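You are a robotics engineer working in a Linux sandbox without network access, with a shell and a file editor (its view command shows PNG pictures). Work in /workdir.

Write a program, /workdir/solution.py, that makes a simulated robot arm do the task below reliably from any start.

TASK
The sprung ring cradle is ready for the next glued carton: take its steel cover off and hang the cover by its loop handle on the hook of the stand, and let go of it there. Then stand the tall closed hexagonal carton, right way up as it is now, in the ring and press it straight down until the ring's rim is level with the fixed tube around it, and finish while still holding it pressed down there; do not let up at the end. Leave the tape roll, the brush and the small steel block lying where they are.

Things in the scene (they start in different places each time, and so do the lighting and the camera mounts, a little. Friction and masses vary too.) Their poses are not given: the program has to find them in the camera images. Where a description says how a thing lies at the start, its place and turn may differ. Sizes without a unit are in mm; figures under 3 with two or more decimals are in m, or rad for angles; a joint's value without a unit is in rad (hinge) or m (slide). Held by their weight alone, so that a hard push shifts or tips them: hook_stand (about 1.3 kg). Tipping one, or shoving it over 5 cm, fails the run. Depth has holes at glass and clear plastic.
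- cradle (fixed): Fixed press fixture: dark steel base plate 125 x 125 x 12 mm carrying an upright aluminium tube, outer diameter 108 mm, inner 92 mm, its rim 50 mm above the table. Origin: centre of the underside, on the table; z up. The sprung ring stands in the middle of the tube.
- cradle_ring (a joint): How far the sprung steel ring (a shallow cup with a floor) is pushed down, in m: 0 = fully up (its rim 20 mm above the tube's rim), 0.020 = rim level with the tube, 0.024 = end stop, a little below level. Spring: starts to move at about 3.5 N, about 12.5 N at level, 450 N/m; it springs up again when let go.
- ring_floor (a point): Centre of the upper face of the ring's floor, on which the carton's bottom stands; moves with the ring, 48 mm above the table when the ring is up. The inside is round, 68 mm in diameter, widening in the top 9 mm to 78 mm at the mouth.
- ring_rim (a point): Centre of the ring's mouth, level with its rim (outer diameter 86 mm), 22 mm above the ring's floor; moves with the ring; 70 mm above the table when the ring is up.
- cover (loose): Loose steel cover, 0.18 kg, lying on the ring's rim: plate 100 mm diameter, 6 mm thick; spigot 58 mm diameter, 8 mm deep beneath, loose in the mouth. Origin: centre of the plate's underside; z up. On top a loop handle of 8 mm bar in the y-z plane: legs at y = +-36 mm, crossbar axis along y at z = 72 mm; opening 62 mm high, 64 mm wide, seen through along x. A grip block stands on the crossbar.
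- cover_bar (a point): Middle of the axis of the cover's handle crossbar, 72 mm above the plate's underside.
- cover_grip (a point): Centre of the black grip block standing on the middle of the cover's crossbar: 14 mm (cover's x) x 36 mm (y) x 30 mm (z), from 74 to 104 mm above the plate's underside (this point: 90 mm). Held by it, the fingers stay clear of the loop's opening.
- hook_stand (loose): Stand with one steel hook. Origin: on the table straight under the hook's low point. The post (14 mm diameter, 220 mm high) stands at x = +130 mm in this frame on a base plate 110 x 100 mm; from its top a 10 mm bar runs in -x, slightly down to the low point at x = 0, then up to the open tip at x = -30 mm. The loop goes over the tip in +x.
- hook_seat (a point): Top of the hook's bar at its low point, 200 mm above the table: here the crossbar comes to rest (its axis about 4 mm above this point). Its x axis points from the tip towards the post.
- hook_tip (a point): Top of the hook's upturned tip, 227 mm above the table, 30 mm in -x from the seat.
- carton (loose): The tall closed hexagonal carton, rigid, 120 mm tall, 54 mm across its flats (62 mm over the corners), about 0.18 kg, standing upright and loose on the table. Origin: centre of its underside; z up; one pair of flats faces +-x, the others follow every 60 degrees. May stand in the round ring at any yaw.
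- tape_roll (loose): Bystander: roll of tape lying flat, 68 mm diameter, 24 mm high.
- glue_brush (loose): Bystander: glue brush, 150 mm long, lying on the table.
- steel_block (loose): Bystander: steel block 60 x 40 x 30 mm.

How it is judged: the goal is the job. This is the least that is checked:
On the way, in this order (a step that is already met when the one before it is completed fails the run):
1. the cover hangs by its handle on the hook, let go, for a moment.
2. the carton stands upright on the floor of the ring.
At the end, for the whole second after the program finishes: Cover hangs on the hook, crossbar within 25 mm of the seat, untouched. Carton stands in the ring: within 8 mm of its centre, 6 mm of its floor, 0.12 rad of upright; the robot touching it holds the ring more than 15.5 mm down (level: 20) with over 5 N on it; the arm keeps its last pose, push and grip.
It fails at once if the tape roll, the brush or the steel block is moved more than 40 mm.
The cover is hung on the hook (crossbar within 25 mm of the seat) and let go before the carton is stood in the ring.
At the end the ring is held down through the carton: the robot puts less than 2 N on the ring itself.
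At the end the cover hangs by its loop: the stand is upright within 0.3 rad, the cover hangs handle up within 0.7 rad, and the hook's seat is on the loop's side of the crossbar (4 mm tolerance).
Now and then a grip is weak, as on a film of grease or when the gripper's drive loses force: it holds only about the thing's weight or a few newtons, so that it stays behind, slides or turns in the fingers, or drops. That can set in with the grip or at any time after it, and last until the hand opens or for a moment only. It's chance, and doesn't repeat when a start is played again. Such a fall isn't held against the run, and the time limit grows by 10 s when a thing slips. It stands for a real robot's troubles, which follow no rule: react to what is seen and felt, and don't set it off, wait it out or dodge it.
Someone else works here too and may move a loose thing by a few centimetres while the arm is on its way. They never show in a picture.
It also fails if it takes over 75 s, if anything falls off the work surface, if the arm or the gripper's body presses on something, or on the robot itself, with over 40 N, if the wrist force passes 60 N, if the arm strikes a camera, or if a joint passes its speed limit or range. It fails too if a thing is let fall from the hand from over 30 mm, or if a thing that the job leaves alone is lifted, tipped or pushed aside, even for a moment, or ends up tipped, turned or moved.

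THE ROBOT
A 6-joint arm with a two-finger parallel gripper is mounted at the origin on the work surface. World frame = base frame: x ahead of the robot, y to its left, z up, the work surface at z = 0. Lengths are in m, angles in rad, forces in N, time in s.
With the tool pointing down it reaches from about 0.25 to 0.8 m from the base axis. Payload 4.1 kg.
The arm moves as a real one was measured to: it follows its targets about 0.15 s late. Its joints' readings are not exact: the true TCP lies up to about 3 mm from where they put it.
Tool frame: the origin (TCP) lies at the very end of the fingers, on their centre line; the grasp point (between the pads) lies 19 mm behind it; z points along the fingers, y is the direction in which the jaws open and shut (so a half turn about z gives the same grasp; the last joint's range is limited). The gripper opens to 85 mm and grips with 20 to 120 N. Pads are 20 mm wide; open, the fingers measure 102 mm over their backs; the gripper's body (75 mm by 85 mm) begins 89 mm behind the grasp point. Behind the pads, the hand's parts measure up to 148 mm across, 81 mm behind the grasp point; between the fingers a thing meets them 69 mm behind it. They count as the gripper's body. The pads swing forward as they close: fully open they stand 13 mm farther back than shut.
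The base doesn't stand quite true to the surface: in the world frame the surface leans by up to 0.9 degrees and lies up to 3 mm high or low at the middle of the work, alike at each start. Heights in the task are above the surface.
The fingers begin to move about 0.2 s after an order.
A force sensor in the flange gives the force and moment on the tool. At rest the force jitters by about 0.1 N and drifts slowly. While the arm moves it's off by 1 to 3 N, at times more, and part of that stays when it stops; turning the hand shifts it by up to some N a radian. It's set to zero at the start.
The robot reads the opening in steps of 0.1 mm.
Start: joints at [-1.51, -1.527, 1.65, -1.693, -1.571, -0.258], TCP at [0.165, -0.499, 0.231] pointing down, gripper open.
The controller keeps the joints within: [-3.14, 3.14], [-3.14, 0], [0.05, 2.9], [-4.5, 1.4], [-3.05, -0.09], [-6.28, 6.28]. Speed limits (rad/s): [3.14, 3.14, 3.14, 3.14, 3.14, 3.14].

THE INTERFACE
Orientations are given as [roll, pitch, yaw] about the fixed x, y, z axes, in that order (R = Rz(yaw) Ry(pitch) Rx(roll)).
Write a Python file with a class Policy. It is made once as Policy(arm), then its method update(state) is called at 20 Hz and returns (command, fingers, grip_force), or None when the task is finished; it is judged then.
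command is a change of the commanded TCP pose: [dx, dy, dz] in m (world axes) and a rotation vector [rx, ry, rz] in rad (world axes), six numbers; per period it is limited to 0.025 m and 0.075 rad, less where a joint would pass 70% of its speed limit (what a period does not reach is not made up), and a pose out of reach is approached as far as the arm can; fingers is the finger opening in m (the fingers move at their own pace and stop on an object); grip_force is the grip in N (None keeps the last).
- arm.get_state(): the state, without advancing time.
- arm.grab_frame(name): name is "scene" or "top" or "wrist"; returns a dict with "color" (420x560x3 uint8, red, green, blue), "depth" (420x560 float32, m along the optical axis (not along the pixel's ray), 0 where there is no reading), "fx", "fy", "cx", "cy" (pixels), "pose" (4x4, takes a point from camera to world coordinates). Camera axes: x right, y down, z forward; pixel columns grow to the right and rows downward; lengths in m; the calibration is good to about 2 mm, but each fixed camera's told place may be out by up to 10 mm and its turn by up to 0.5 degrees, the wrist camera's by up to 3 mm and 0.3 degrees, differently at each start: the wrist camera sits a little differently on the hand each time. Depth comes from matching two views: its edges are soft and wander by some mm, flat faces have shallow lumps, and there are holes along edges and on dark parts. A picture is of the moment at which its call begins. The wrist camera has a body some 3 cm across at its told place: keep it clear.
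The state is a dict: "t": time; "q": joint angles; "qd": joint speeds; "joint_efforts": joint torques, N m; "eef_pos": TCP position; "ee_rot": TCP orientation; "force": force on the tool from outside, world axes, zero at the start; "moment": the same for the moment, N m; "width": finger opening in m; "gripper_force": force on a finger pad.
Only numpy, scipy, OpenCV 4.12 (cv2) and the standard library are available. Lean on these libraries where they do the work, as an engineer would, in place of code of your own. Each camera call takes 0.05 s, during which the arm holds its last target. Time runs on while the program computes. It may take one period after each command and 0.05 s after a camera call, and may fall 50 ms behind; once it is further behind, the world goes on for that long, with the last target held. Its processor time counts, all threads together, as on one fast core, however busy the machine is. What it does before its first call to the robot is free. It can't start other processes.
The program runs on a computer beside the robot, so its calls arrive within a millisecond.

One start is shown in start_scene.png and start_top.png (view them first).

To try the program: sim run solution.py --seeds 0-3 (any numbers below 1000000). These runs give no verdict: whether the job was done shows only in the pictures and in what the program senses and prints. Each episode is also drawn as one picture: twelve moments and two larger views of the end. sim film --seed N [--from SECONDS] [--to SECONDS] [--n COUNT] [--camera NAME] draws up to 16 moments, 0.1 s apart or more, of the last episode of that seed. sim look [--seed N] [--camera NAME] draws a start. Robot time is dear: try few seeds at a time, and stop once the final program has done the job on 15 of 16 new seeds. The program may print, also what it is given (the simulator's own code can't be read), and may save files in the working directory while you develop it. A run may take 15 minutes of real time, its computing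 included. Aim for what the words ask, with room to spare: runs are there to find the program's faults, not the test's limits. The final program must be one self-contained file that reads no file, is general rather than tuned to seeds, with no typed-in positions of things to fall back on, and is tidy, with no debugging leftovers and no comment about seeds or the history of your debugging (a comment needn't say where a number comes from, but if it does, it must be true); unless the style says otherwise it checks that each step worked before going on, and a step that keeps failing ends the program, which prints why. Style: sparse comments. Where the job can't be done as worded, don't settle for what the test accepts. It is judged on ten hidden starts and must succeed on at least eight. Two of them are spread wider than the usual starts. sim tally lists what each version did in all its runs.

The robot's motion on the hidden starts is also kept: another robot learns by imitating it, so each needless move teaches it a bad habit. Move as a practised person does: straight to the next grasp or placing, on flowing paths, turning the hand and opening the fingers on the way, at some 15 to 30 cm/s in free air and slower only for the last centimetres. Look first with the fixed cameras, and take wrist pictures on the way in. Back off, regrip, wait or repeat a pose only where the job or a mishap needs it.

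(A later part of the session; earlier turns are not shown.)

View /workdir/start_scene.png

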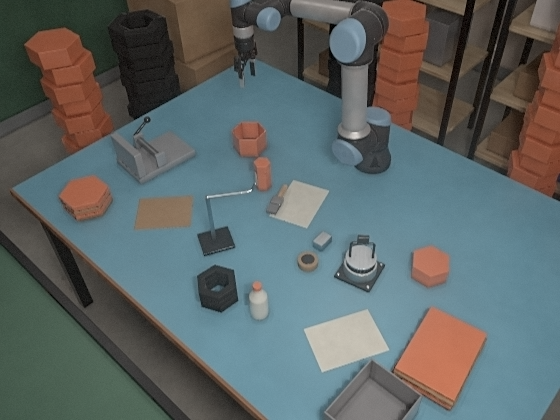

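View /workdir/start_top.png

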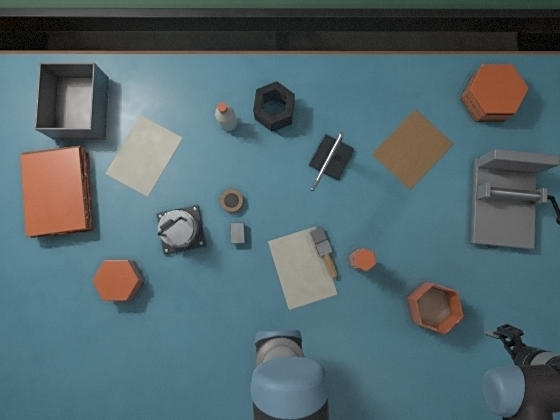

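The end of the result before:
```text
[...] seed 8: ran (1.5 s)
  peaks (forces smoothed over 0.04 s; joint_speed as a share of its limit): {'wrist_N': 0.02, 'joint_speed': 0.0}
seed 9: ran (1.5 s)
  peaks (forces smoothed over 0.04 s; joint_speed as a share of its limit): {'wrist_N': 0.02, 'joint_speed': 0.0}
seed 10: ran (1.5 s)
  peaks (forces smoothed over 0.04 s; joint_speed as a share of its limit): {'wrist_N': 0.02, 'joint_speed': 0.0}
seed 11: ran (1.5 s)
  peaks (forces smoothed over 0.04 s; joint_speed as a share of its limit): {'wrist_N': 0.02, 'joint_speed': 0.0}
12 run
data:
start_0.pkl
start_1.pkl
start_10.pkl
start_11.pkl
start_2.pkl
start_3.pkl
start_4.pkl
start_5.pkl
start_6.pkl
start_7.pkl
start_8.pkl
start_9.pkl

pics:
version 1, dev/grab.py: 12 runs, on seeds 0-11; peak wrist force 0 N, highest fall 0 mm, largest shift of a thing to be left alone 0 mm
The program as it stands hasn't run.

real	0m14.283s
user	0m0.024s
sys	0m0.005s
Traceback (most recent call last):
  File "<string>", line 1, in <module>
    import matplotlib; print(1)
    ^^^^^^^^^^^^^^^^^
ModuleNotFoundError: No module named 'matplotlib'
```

```bash
cd /workdir; cat > dev/v.py <<'E'
import numpy as np, pickle, cv2
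def load(i): return pickle.load(open(f'/workdir/data/start_{i}.pkl','rb'))
def tile(ims,n):
    while len(ims)%n: ims.append(np.zeros_like(ims[0]))
    return np.vstack([np.hstack(ims[i:i+n]) for i in range(0,len(ims),n)])
def cloud(f):
    v,u=np.mgrid[:420,:560]; d=f['depth']
    p=np.stack([(u-f['cx'])/f['fx']*d,(v-f['cy'])/f['fy']*d,d],-1)
    return p@f['pose'][:3,:3].T+f['pose'][:3,3]
E
python3 -c "
import sys; sys.path.insert(0,'dev')
from v import *
for c in ('top','scene'):
  cv2.imwrite(f'pics/all_{c}.png',tile([load(i)[c]['color'][...,::-1] for i in range(12)],3))
d=load(0)
ims=[]
for c in ('top','scene','wrist'):
  P=cloud(d[c]); z=P[...,2]
  im=cv2.applyColorMap(np.clip((z+0.02)/0.27*255,0,255).astype('u1'),cv2.COLORMAP_TURBO); im[d[c]['depth']==0]=0
  ims+=[cv2.resize(d[c]['color'][...,::-1],None,fx=1.6,fy=1.6),cv2.resize(im,None,fx=1.6,fy=1.6,interpolation=0)]
cv2.imwrite('pics/d.png',tile(ims,2))
"
```

View /workdir/pics/all_top.png

View /workdir/pics/all_scene.png

View /workdir/pics/d.png

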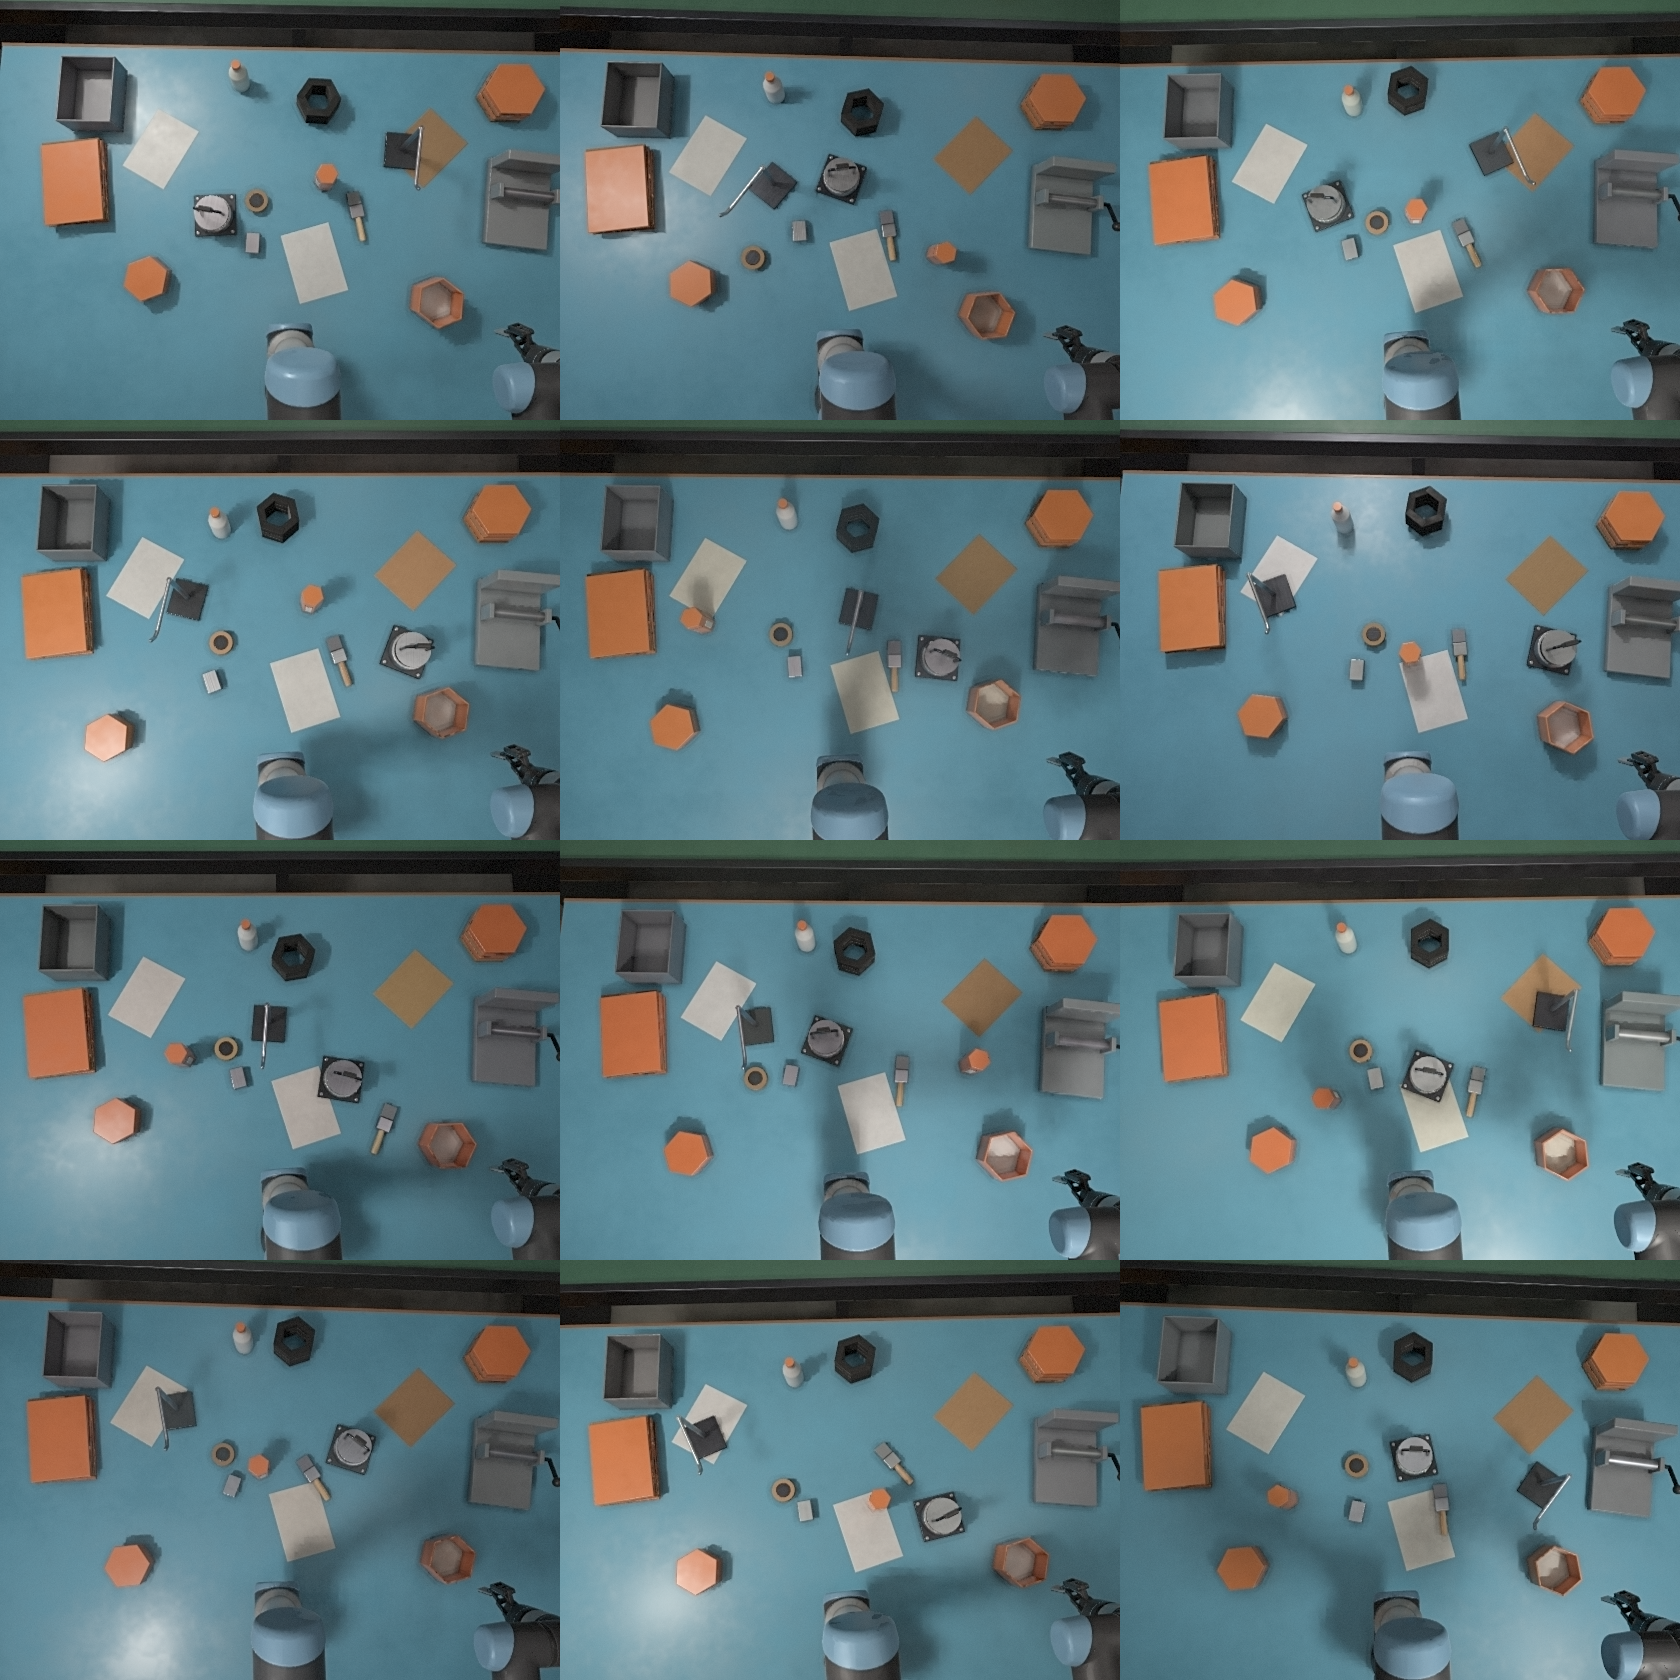

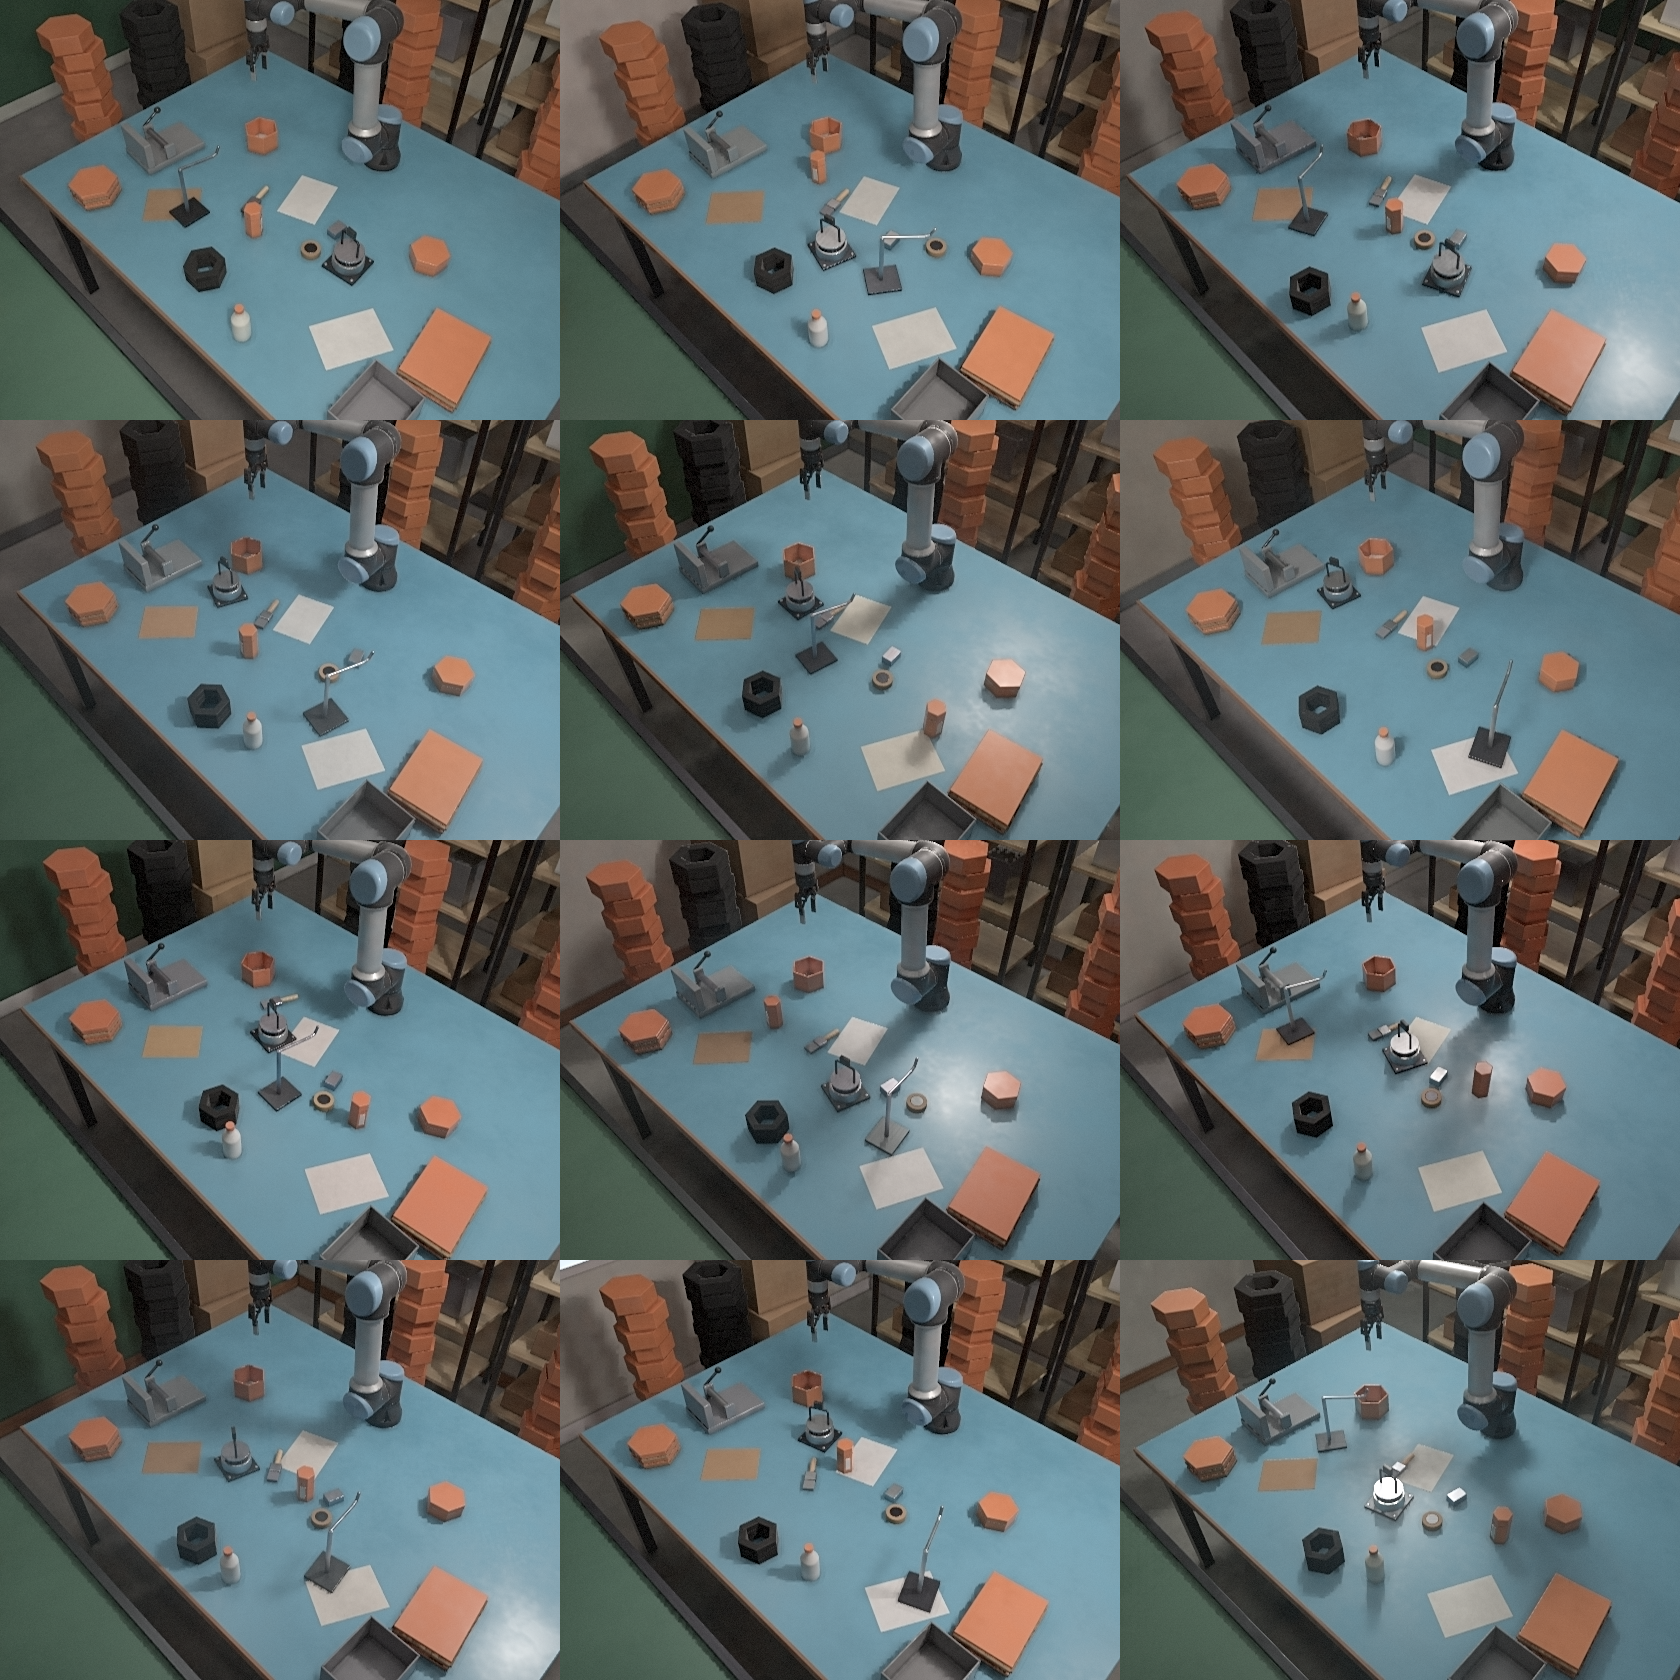

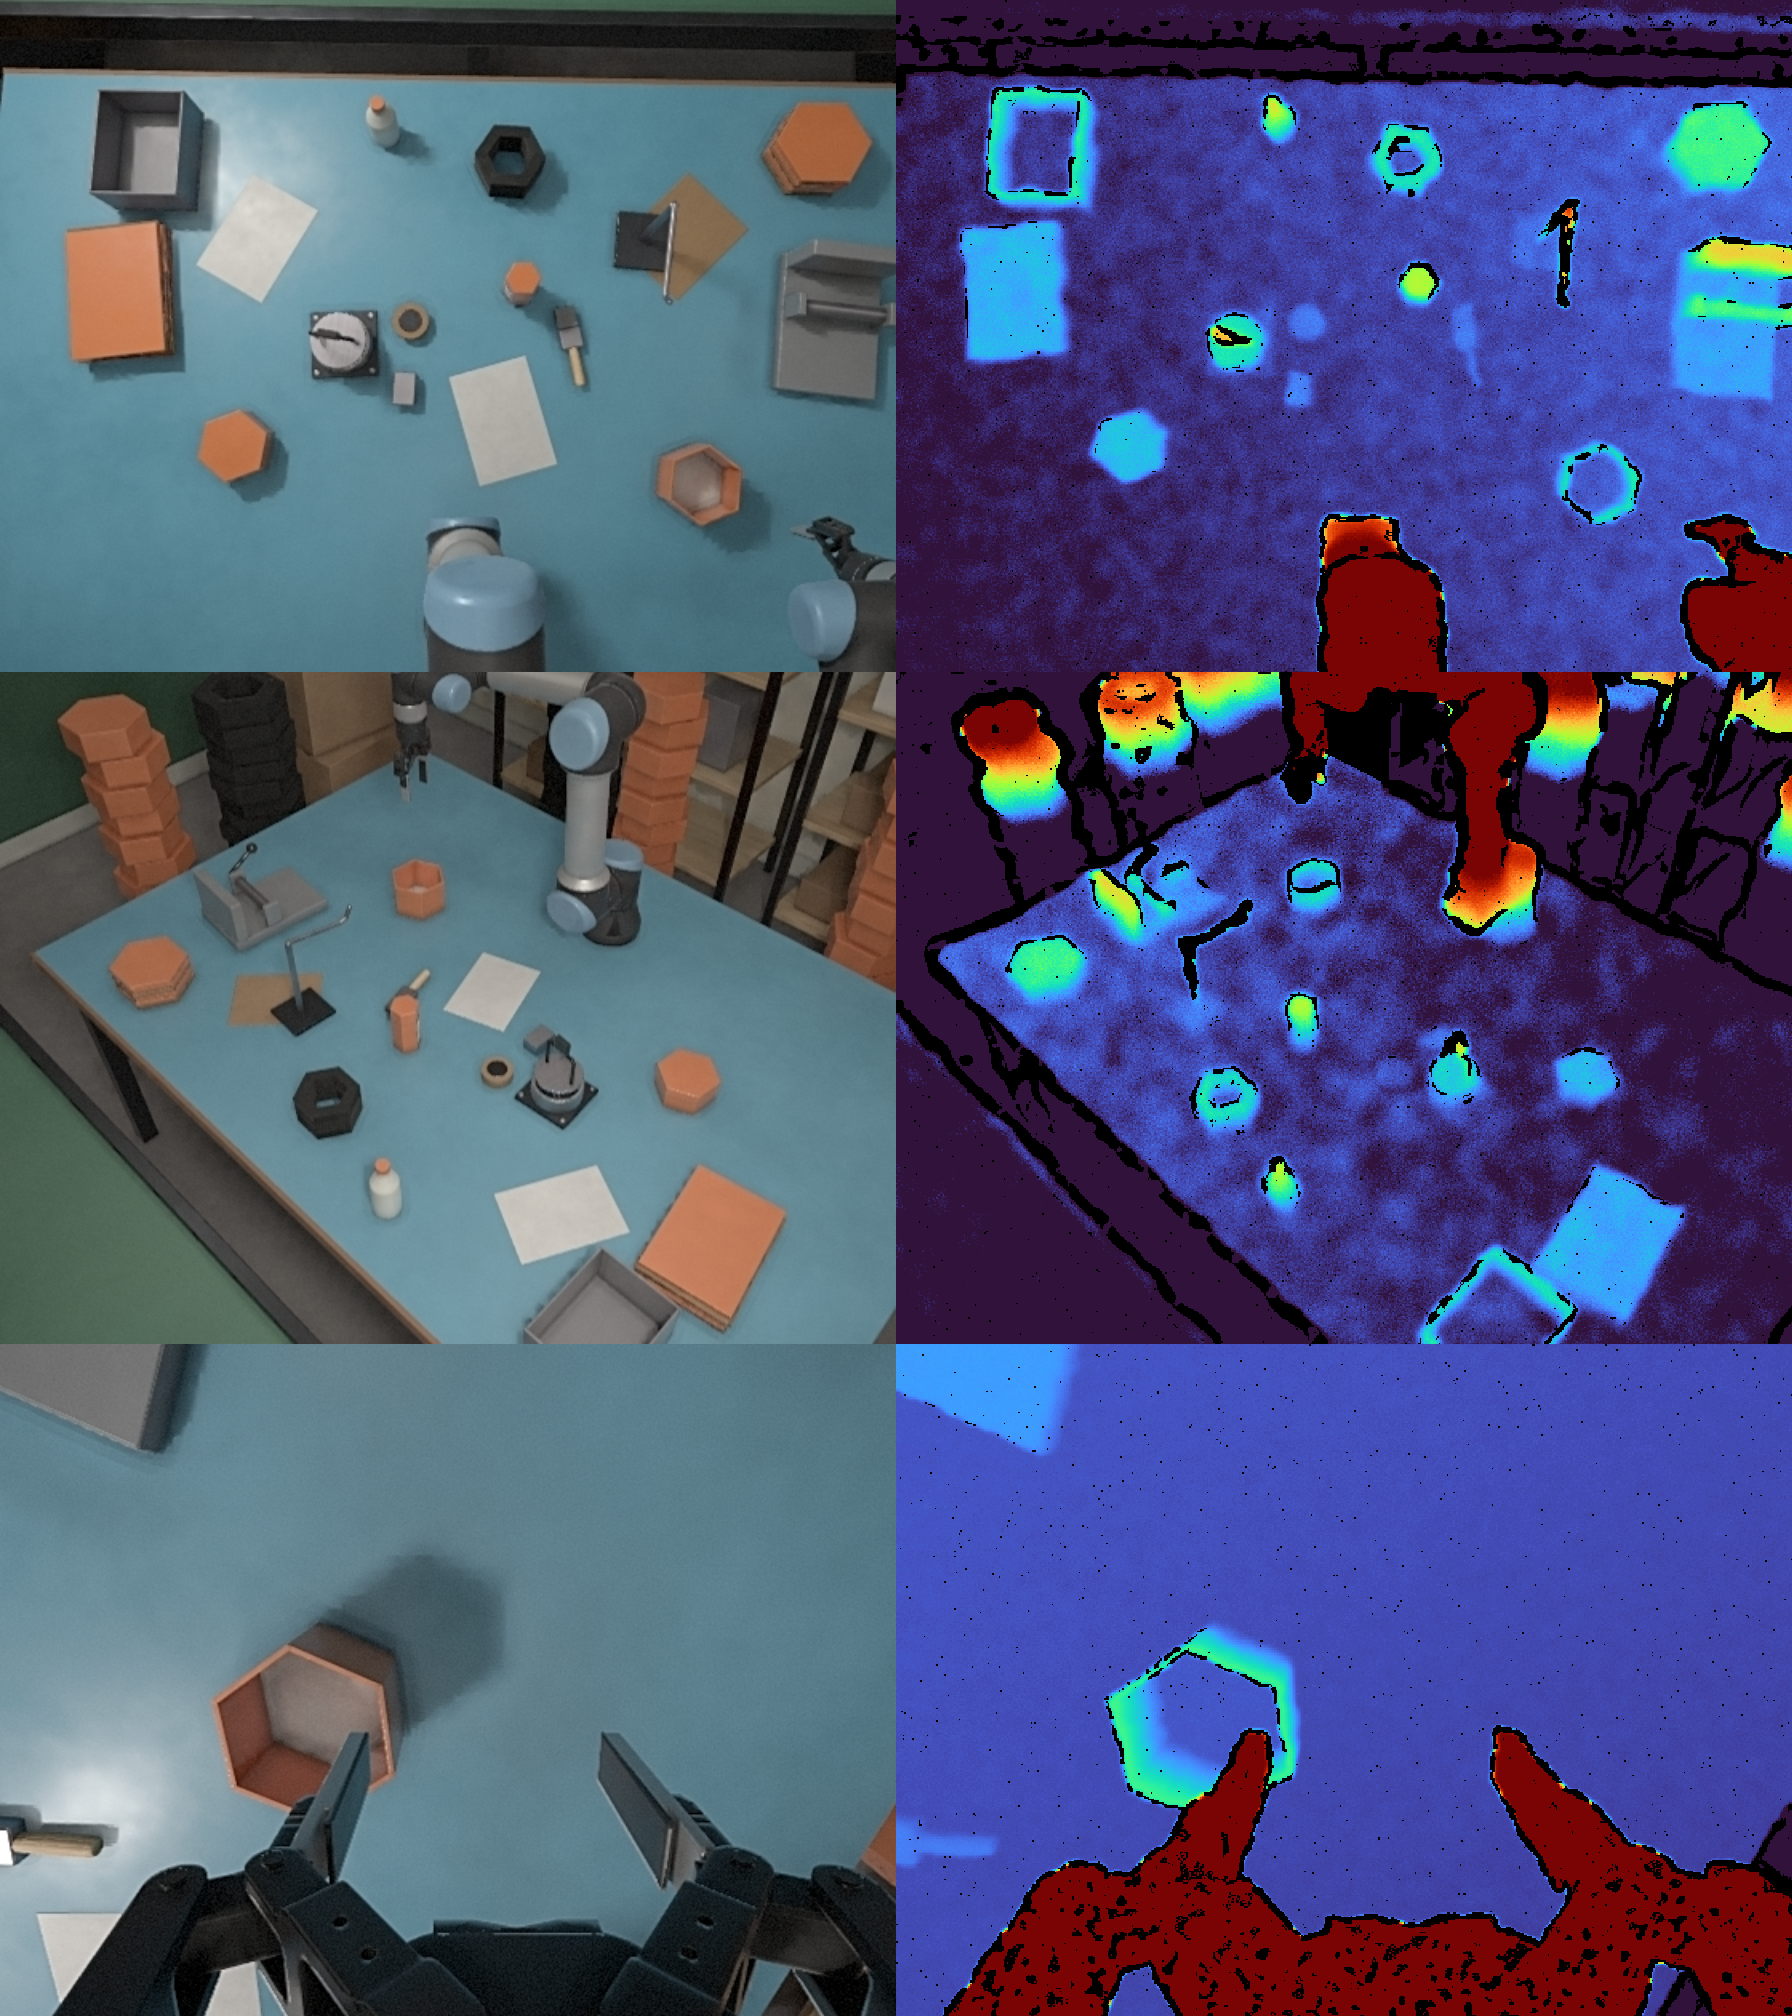

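```bash
cd /workdir; python3 -c "
import sys; sys.path.insert(0,'dev')
from v import *
np.set_printoptions(precision=4,suppress=True)
from scipy.spatial.transform import Rotation as R
ims=[];pl={'top':[],'scene':[],'wrist':[]}
for i in range(12):
  d=load(i)
  for c in ('scene','wrist','top'):
    P=cloud(d[c]); m=(d[c]['depth']>0)&(abs(P[...,2])<.04)&(P[...,0]>.0)&(P[...,0]<.85)&(abs(P[...,1])<.7)
    Q=P[m][::7]; A=np.c_[Q[:,0]-.5,Q[:,1],np.ones(len(Q))]; k=np.ones(len(Q),bool)
    for th in (.015,.008,.005,.005):
      w=np.linalg.lstsq(A[k],Q[k,2],rcond=None)[0]; k=abs(A@w-Q[:,2])<th
    pl[c].append(w)
  z=P[...,2]-((P[...,0]-.5)*w[0]+P[...,1]*w[1]+w[2])
  im=cv2.applyColorMap(np.clip((z+0.02)/0.27*255,0,255).astype('u1'),cv2.COLORMAP_TURBO); im[d[c]['depth']==0]=0
  ims.append(im[40:340])
  T=np.eye(4);T[:3,:3]=R.from_euler('xyz',d['state']['ee_rot']).as_matrix();T[:3,3]=d['state']['eef_pos']
  X=np.linalg.inv(T)@d['wrist']['pose']; print(X[:3,3],R.from_matrix(X[:3,:3]).as_euler('xyz'),d['wrist']['fx'],d['wrist']['cx'],d['wrist']['cy'])
for c in pl: print(c,np.mean(pl[c],0),np.std(pl[c],0))
cv2.imwrite('pics/d.png',tile(ims,3))
"
```

View /workdir/pics/d.png

```text
[ 0.0801 -0.0122 -0.189 ] [-0.2716 -0.0016  1.5726] 315.7858641653964 283.192951855673 205.72175045044713
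[ 0.0801 -0.0122 -0.189 ] [-0.2716 -0.0016  1.5726] 315.7858641653964 283.192951855673 205.72175045044713
[ 0.0801 -0.0123 -0.189 ] [-0.2716 -0.0016  1.5726] 315.7858641653964 283.192951855673 205.72175045044713
[ 0.0801 -0.0123 -0.189 ] [-0.2716 -0.0016  1.5726] 315.7858641653964 283.192951855673 205.72175045044713
[ 0.0801 -0.0123 -0.189 ] [-0.2716 -0.0016  1.5726] 315.7858641653964 283.192951855673 205.72175045044713
[ 0.0801 -0.0123 -0.189 ] [-0.2717 -0.0016  1.5726] 315.7858641653964 283.192951855673 205.72175045044713
[ 0.0801 -0.0122 -0.189 ] [-0.2717 -0.0016  1.5726] 315.7858641653964 283.192951855673 205.72175045044713
[ 0.0801 -0.0122 -0.189 ] [-0.2716 -0.0016  1.5726] 315.7858641653964 283.192951855673 205.72175045044713
[ 0.0801 -0.0122 -0.189 ] [-0.2717 -0.0016  1.5726] 315.7858641653964 283.192951855673 205.72175045044713
[ 0.0801 -0.0123 -0.189 ] [-0.2716 -0.0016  1.5726] 315.7858641653964 283.192951855673 205.72175045044713
[ 0.0801 -0.0122 -0.189 ] [-0.2716 -0.0016  1.5726] 315.7858641653964 283.192951855673 205.72175045044713
[ 0.0801 -0.0122 -0.189 ] [-0.2716 -0.0016  1.5726] 315.7858641653964 283.192951855673 205.72175045044713
top [ 0.0102 -0.0102 -0.0026] [0.0028 0.0039 0.0047]
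scene [ 0.0107 -0.0091 -0.0001] [0.0045 0.004  0.0062]
wrist [ 0.0075 -0.0087 -0.0012] [0.0024 0.0016 0.0025]
```

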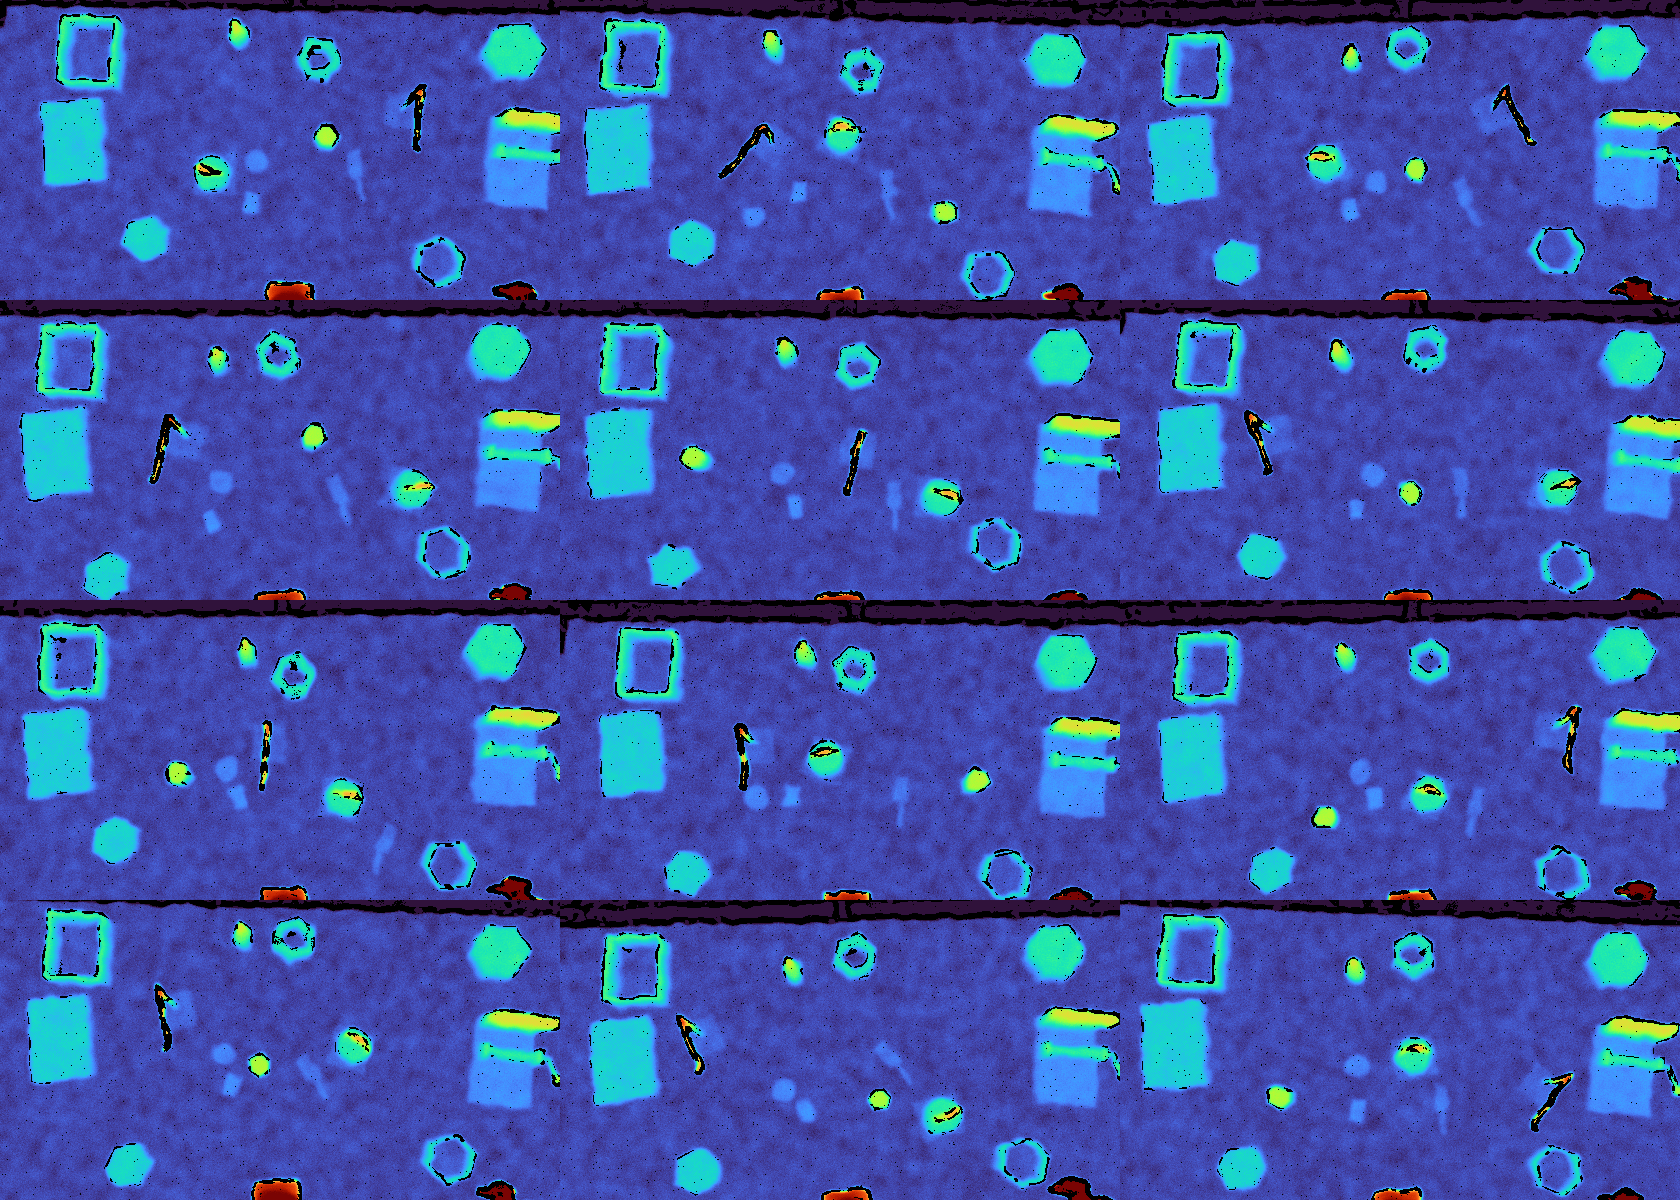

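```bash
cd /workdir; cat > dev/coarse.py <<'E'
import numpy as np, cv2
from scipy import ndimage
def unit(a): return np.array([np.cos(a),np.sin(a)])
class View:
    def __init__(s,f):
        s.f=f; s.R=f['pose'][:3,:3]; s.o=f['pose'][:3,3]
        v,u=np.mgrid[:420,:560].astype(np.float32)
        s.rays=np.dstack([(u-f['cx'])/f['fx'],(v-f['cy'])/f['fy'],np.ones_like(u)])@s.R.T
        s.valid=f['depth']>0
        s.P=s.o+s.rays*f['depth'][...,None]
        Q=s.P[::5,::5][s.valid[::5,::5]]; Q=Q[(abs(Q[:,2])<.04)&(np.hypot(Q[:,0]-.45,Q[:,1])<.5)]
        A=np.c_[Q[:,:2],np.ones(len(Q))]; k=np.ones(len(Q),bool)
        for th in (.015,.008,.005,.005):
            w=np.linalg.lstsq(A[k],Q[k,2],rcond=None)[0]; k=abs(A@w-Q[:,2])<th
        s.w=w; s.h=s.P[...,2]-s.P[...,:2]@w[:2]-w[2]
        s.hsv=cv2.cvtColor(f['color'],cv2.COLOR_RGB2HSV)
        s.orange=(s.hsv[...,0]<16)&(s.hsv[...,1]>70)
    def at(s,m,h):
        r=s.rays[m]; n=np.r_[-s.w[:2],1]
        return (s.o+r*((h+s.w[2]-s.o@n)/(r@n))[:,None])[:,:2]
    def px(s,xy,h):
        p=np.concatenate([xy,(xy@s.w[:2]+s.w[2]+h)[...,None]],-1)
        c=(p-s.o)@s.R
        return c[...,:2]/c[...,2:]*s.f['fx']+[s.f['cx'],s.f['cy']]
def find(v):
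    out={}
    r=np.hypot(v.P[...,0],v.P[...,1])
    lab,n=ndimage.label(v.valid&v.orange&(v.h>.10)&(v.h<.14)&(r<.85))
    c=[]
    for i in range(1,n+1):
        p=v.at(lab==i,.12); area=len(p)*((v.o[2]-.12)/v.f['fx'])**2
        c.append((abs(np.log(area/.0025)),p.mean(0)))
    c.sort(key=lambda x:x[0]); out['carton']=c[0][1]; out['cs']=[round(x[0],2) for x in c[:2]]
    lab,n=ndimage.label(cv2.morphologyEx(((v.valid&(v.h>.055))|~v.valid).astype('u1'),cv2.MORPH_OPEN,np.ones((9,9))))
    c=[]
    for i in range(1,n+1):
        m=lab==i
        if v.orange[m].mean()>.3: continue
        p=v.at(m,.076); area=len(p)*((v.o[2]-.076)/v.f['fx'])**2
        top=m&((v.h>.11)|~v.valid)
        if top.sum()<15 or np.hypot(*p.mean(0))>.85: continue
        q=v.at(top,.15); e=np.linalg.eigh(np.cov(q.T))[1][:,0]
        c.append((abs(np.log(area/.009))+abs(np.median(v.h[m&v.valid])-.078)*30,p.mean(0),np.arctan(e[1]/e[0])))
    c.sort(key=lambda x:x[0]); out['cover']=c[0][1:]; out['vs']=[round(x[0],2) for x in c[:2]]
    thin=cv2.GaussianBlur((~v.valid|(v.h>.15)).astype('f4'),(0,0),1)
    low=cv2.blur((v.valid&(v.h<.05)).astype('f4'),(3,3))
    dark=cv2.blur((v.valid&(v.h<.04)&(v.hsv[...,1]<70)&(v.hsv[...,2]<130)).astype('f4'),(3,3))
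    seeds=v.at(thin>.8,.215); seeds=seeds[(np.hypot(*seeds.T)<.9)&(seeds[:,0]>.1)]
    seeds=np.unique(np.round(seeds/.008),axis=0)*.008
    def score(c,yaw):
        def samp(img,pts):
            pts=np.array(pts,float); cs,sn=np.cos(yaw)[:,None],np.sin(yaw)[:,None]
            xy=c[:,None]+np.stack([cs*pts[:,0]-sn*pts[:,1],sn*pts[:,0]+cs*pts[:,1]],-1)
            uv=v.px(xy,pts[:,2]).astype('f4')
            return cv2.remap(img,uv[...,0],uv[...,1],cv2.INTER_LINEAR).mean(1)
        xs=np.linspace(-.155,0,9); hs=np.interp(xs,[-.16,-.13,0],[.222,.195,.215])
        bar=np.c_[xs,0*xs,hs]
        side=np.r_[bar[:5]+[0,.025,0],bar[:5]-[0,.025,0],[[-.178,0,.222],[-.19,0,.222]]]
        base=[[x,y,.01] for x in(-.04,0,.04) for y in(-.038,.038)]
        return samp(thin,bar)*2+samp(low,side)+samp(dark,base)+.5*samp(thin,[[0,0,.2],[0,0,.16],[0,0,.12]])
    best=[]
    for yaw in np.arange(0,6.28,.1):
        s=score(seeds,np.full(len(seeds),yaw)); best.append((s.max(),seeds[s.argmax()],yaw))
    best.sort(key=lambda x:-x[0]); s,post,yaw=best[0]
    other=[b[0] for b in best if np.linalg.norm(b[1]-post)>.05][:1]
    out['hook']=(post-.13*unit(yaw),yaw); out['hs']=(round(s,2),other,len(seeds))
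    return out
if __name__=='__main__':
    from v import *; import time
    np.set_printoptions(precision=3,suppress=True)
    ims=[]
    for i in range(12):
        f=load(i)['top']; t=time.time(); v=View(f); o=find(v); print(round(time.time()-t,2),o)
        im=f['color'][...,::-1].copy()
        def L(a,b,h,h2): cv2.line(im,v.px(a,h).astype(int),v.px(b,h2).astype(int),(0,255,0))
        cv2.circle(im,v.px(o['carton'],.12).astype(int),3,(0,255,0))
        c,y=o['cover']; L(c-.04*unit(y+1.57),c+.04*unit(y+1.57),.15,.15)
        c,y=o['hook']; L(c-.03*unit(y),c+.13*unit(y),.222,.215); L(c+.13*unit(y),c+.13*unit(y),.215,0)
        ims.append(im[40:340])
    cv2.imwrite('pics/d.png',tile(ims,3))
E
OMP_NUM_THREADS=1 python3 dev/coarse.py
```

View /workdir/pics/d.png

```text
0.11 {'carton': array([ 0.601, -0.09 ]), 'cs': [np.float64(0.25), np.float64(4.43)], 'cover': (array([0.496, 0.235]), np.float64(-0.0016011400897668437)), 'vs': [np.float64(0.26), np.float64(2.44)], 'hook': (array([ 0.582, -0.317]), np.float64(6.2)), 'hs': (np.float32(4.03), [np.float32(3.2048967)], 642)}
0.13 {'carton': array([ 0.417, -0.273]), 'cs': [np.float64(0.28)], 'cover': (array([0.64, 0.01]), np.float64(0.028075464908528684)), 'vs': [np.float64(0.35), np.float64(16.28)], 'hook': (array([0.515, 0.298]), np.float64(5.6000000000000005)), 'hs': (np.float32(4.34), [np.float32(3.080113)], 727)}
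0.12 {'carton': array([ 0.519, -0.01 ]), 'cs': [np.float64(0.37)], 'cover': (array([0.553, 0.249]), np.float64(-0.19497200923620223)), 'vs': [np.float64(0.31), np.float64(5.57)], 'hook': (array([ 0.584, -0.299]), np.float64(0.4)), 'hs': (np.float32(4.3), [np.float32(3.1173832)], 620)}
0.11 {'carton': array([ 0.618, -0.079]), 'cs': [np.float64(0.25)], 'cover': (array([ 0.475, -0.357]), np.float64(0.3117895393904239)), 'vs': [np.float64(0.23), np.float64(1.29)], 'hook': (array([0.512, 0.32 ]), np.float64(6.1000000000000005)), 'hs': (np.float32(4.15), [np.float32(3.1378927)], 652)}
0.1 {'carton': array([0.554, 0.414]), 'cs': [np.float64(0.14)], 'cover': (array([ 0.456, -0.278]), np.float64(-0.4050251703589081)), 'vs': [np.float64(0.22), np.float64(16.14)], 'hook': (array([ 0.472, -0.016]), np.float64(6.1000000000000005)), 'hs': (np.float32(4.31), [np.float32(3.3462865)], 620)}
0.11 {'carton': array([0.456, 0.007]), 'cs': [np.float64(0.33)], 'cover': (array([ 0.49, -0.41]), np.float64(0.3821189479345865)), 'vs': [np.float64(0.24), np.float64(4.3)], 'hook': (array([0.52 , 0.381]), np.float64(0.4)), 'hs': (np.float32(3.96), [np.float32(3.0844896)], 625)}
0.11 {'carton': array([0.51 , 0.297]), 'cs': [np.float64(0.28)], 'cover': (array([ 0.438, -0.166]), np.float64(-0.6623680715275757)), 'vs': [np.float64(0.19), np.float64(2.24)], 'hook': (array([0.486, 0.059]), np.float64(6.2)), 'hs': (np.float32(4.19), [np.float32(3.2086585)], 595)}
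0.1 {'carton': array([ 0.495, -0.344]), 'cs': [np.float64(0.12)], 'cover': (array([0.564, 0.078]), np.float64(0.13219802690467952)), 'vs': [np.float64(0.3), np.float64(3.84)], 'hook': (array([0.495, 0.283]), np.float64(0.1)), 'hs': (np.float32(3.85), [np.float32(3.1212778)], 588)}
0.1 {'carton': array([0.384, 0.242]), 'cs': [np.float64(0.21), np.float64(5.81)], 'cover': (array([ 0.45 , -0.045]), np.float64(-0.24318419504942956)), 'vs': [np.float64(0.31), np.float64(5.18)], 'hook': (array([ 0.523, -0.396]), np.float64(6.0)), 'hs': (np.float32(4.14), [np.float32(3.106457)], 541)}
0.11 {'carton': array([0.51 , 0.069]), 'cs': [np.float64(0.32)], 'cover': (array([ 0.58 , -0.202]), np.float64(-0.609321742762141)), 'vs': [np.float64(0.29), np.float64(4.86)], 'hook': (array([0.569, 0.31 ]), np.float64(0.2)), 'hs': (np.float32(3.8), [np.float32(3.2021258)], 625)}
0.11 {'carton': array([ 0.45 , -0.083]), 'cs': [np.float64(0.49)], 'cover': (array([ 0.403, -0.264]), np.float64(0.4918550288642761)), 'vs': [np.float64(0.19), np.float64(4.76)], 'hook': (array([0.544, 0.389]), np.float64(0.4)), 'hs': (np.float32(3.72), [np.float32(3.1495485)], 688)}
0.11 {'carton': array([0.438, 0.329]), 'cs': [np.float64(0.17), np.float64(1.64)], 'cover': (array([ 0.571, -0.035]), np.float64(0.047528110283627995)), 'vs': [np.float64(0.24), np.float64(1.17)], 'hook': (array([ 0.395, -0.352]), np.float64(5.7)), 'hs': (np.float32(4.0), [np.float32(3.2620604)], 631)}
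```

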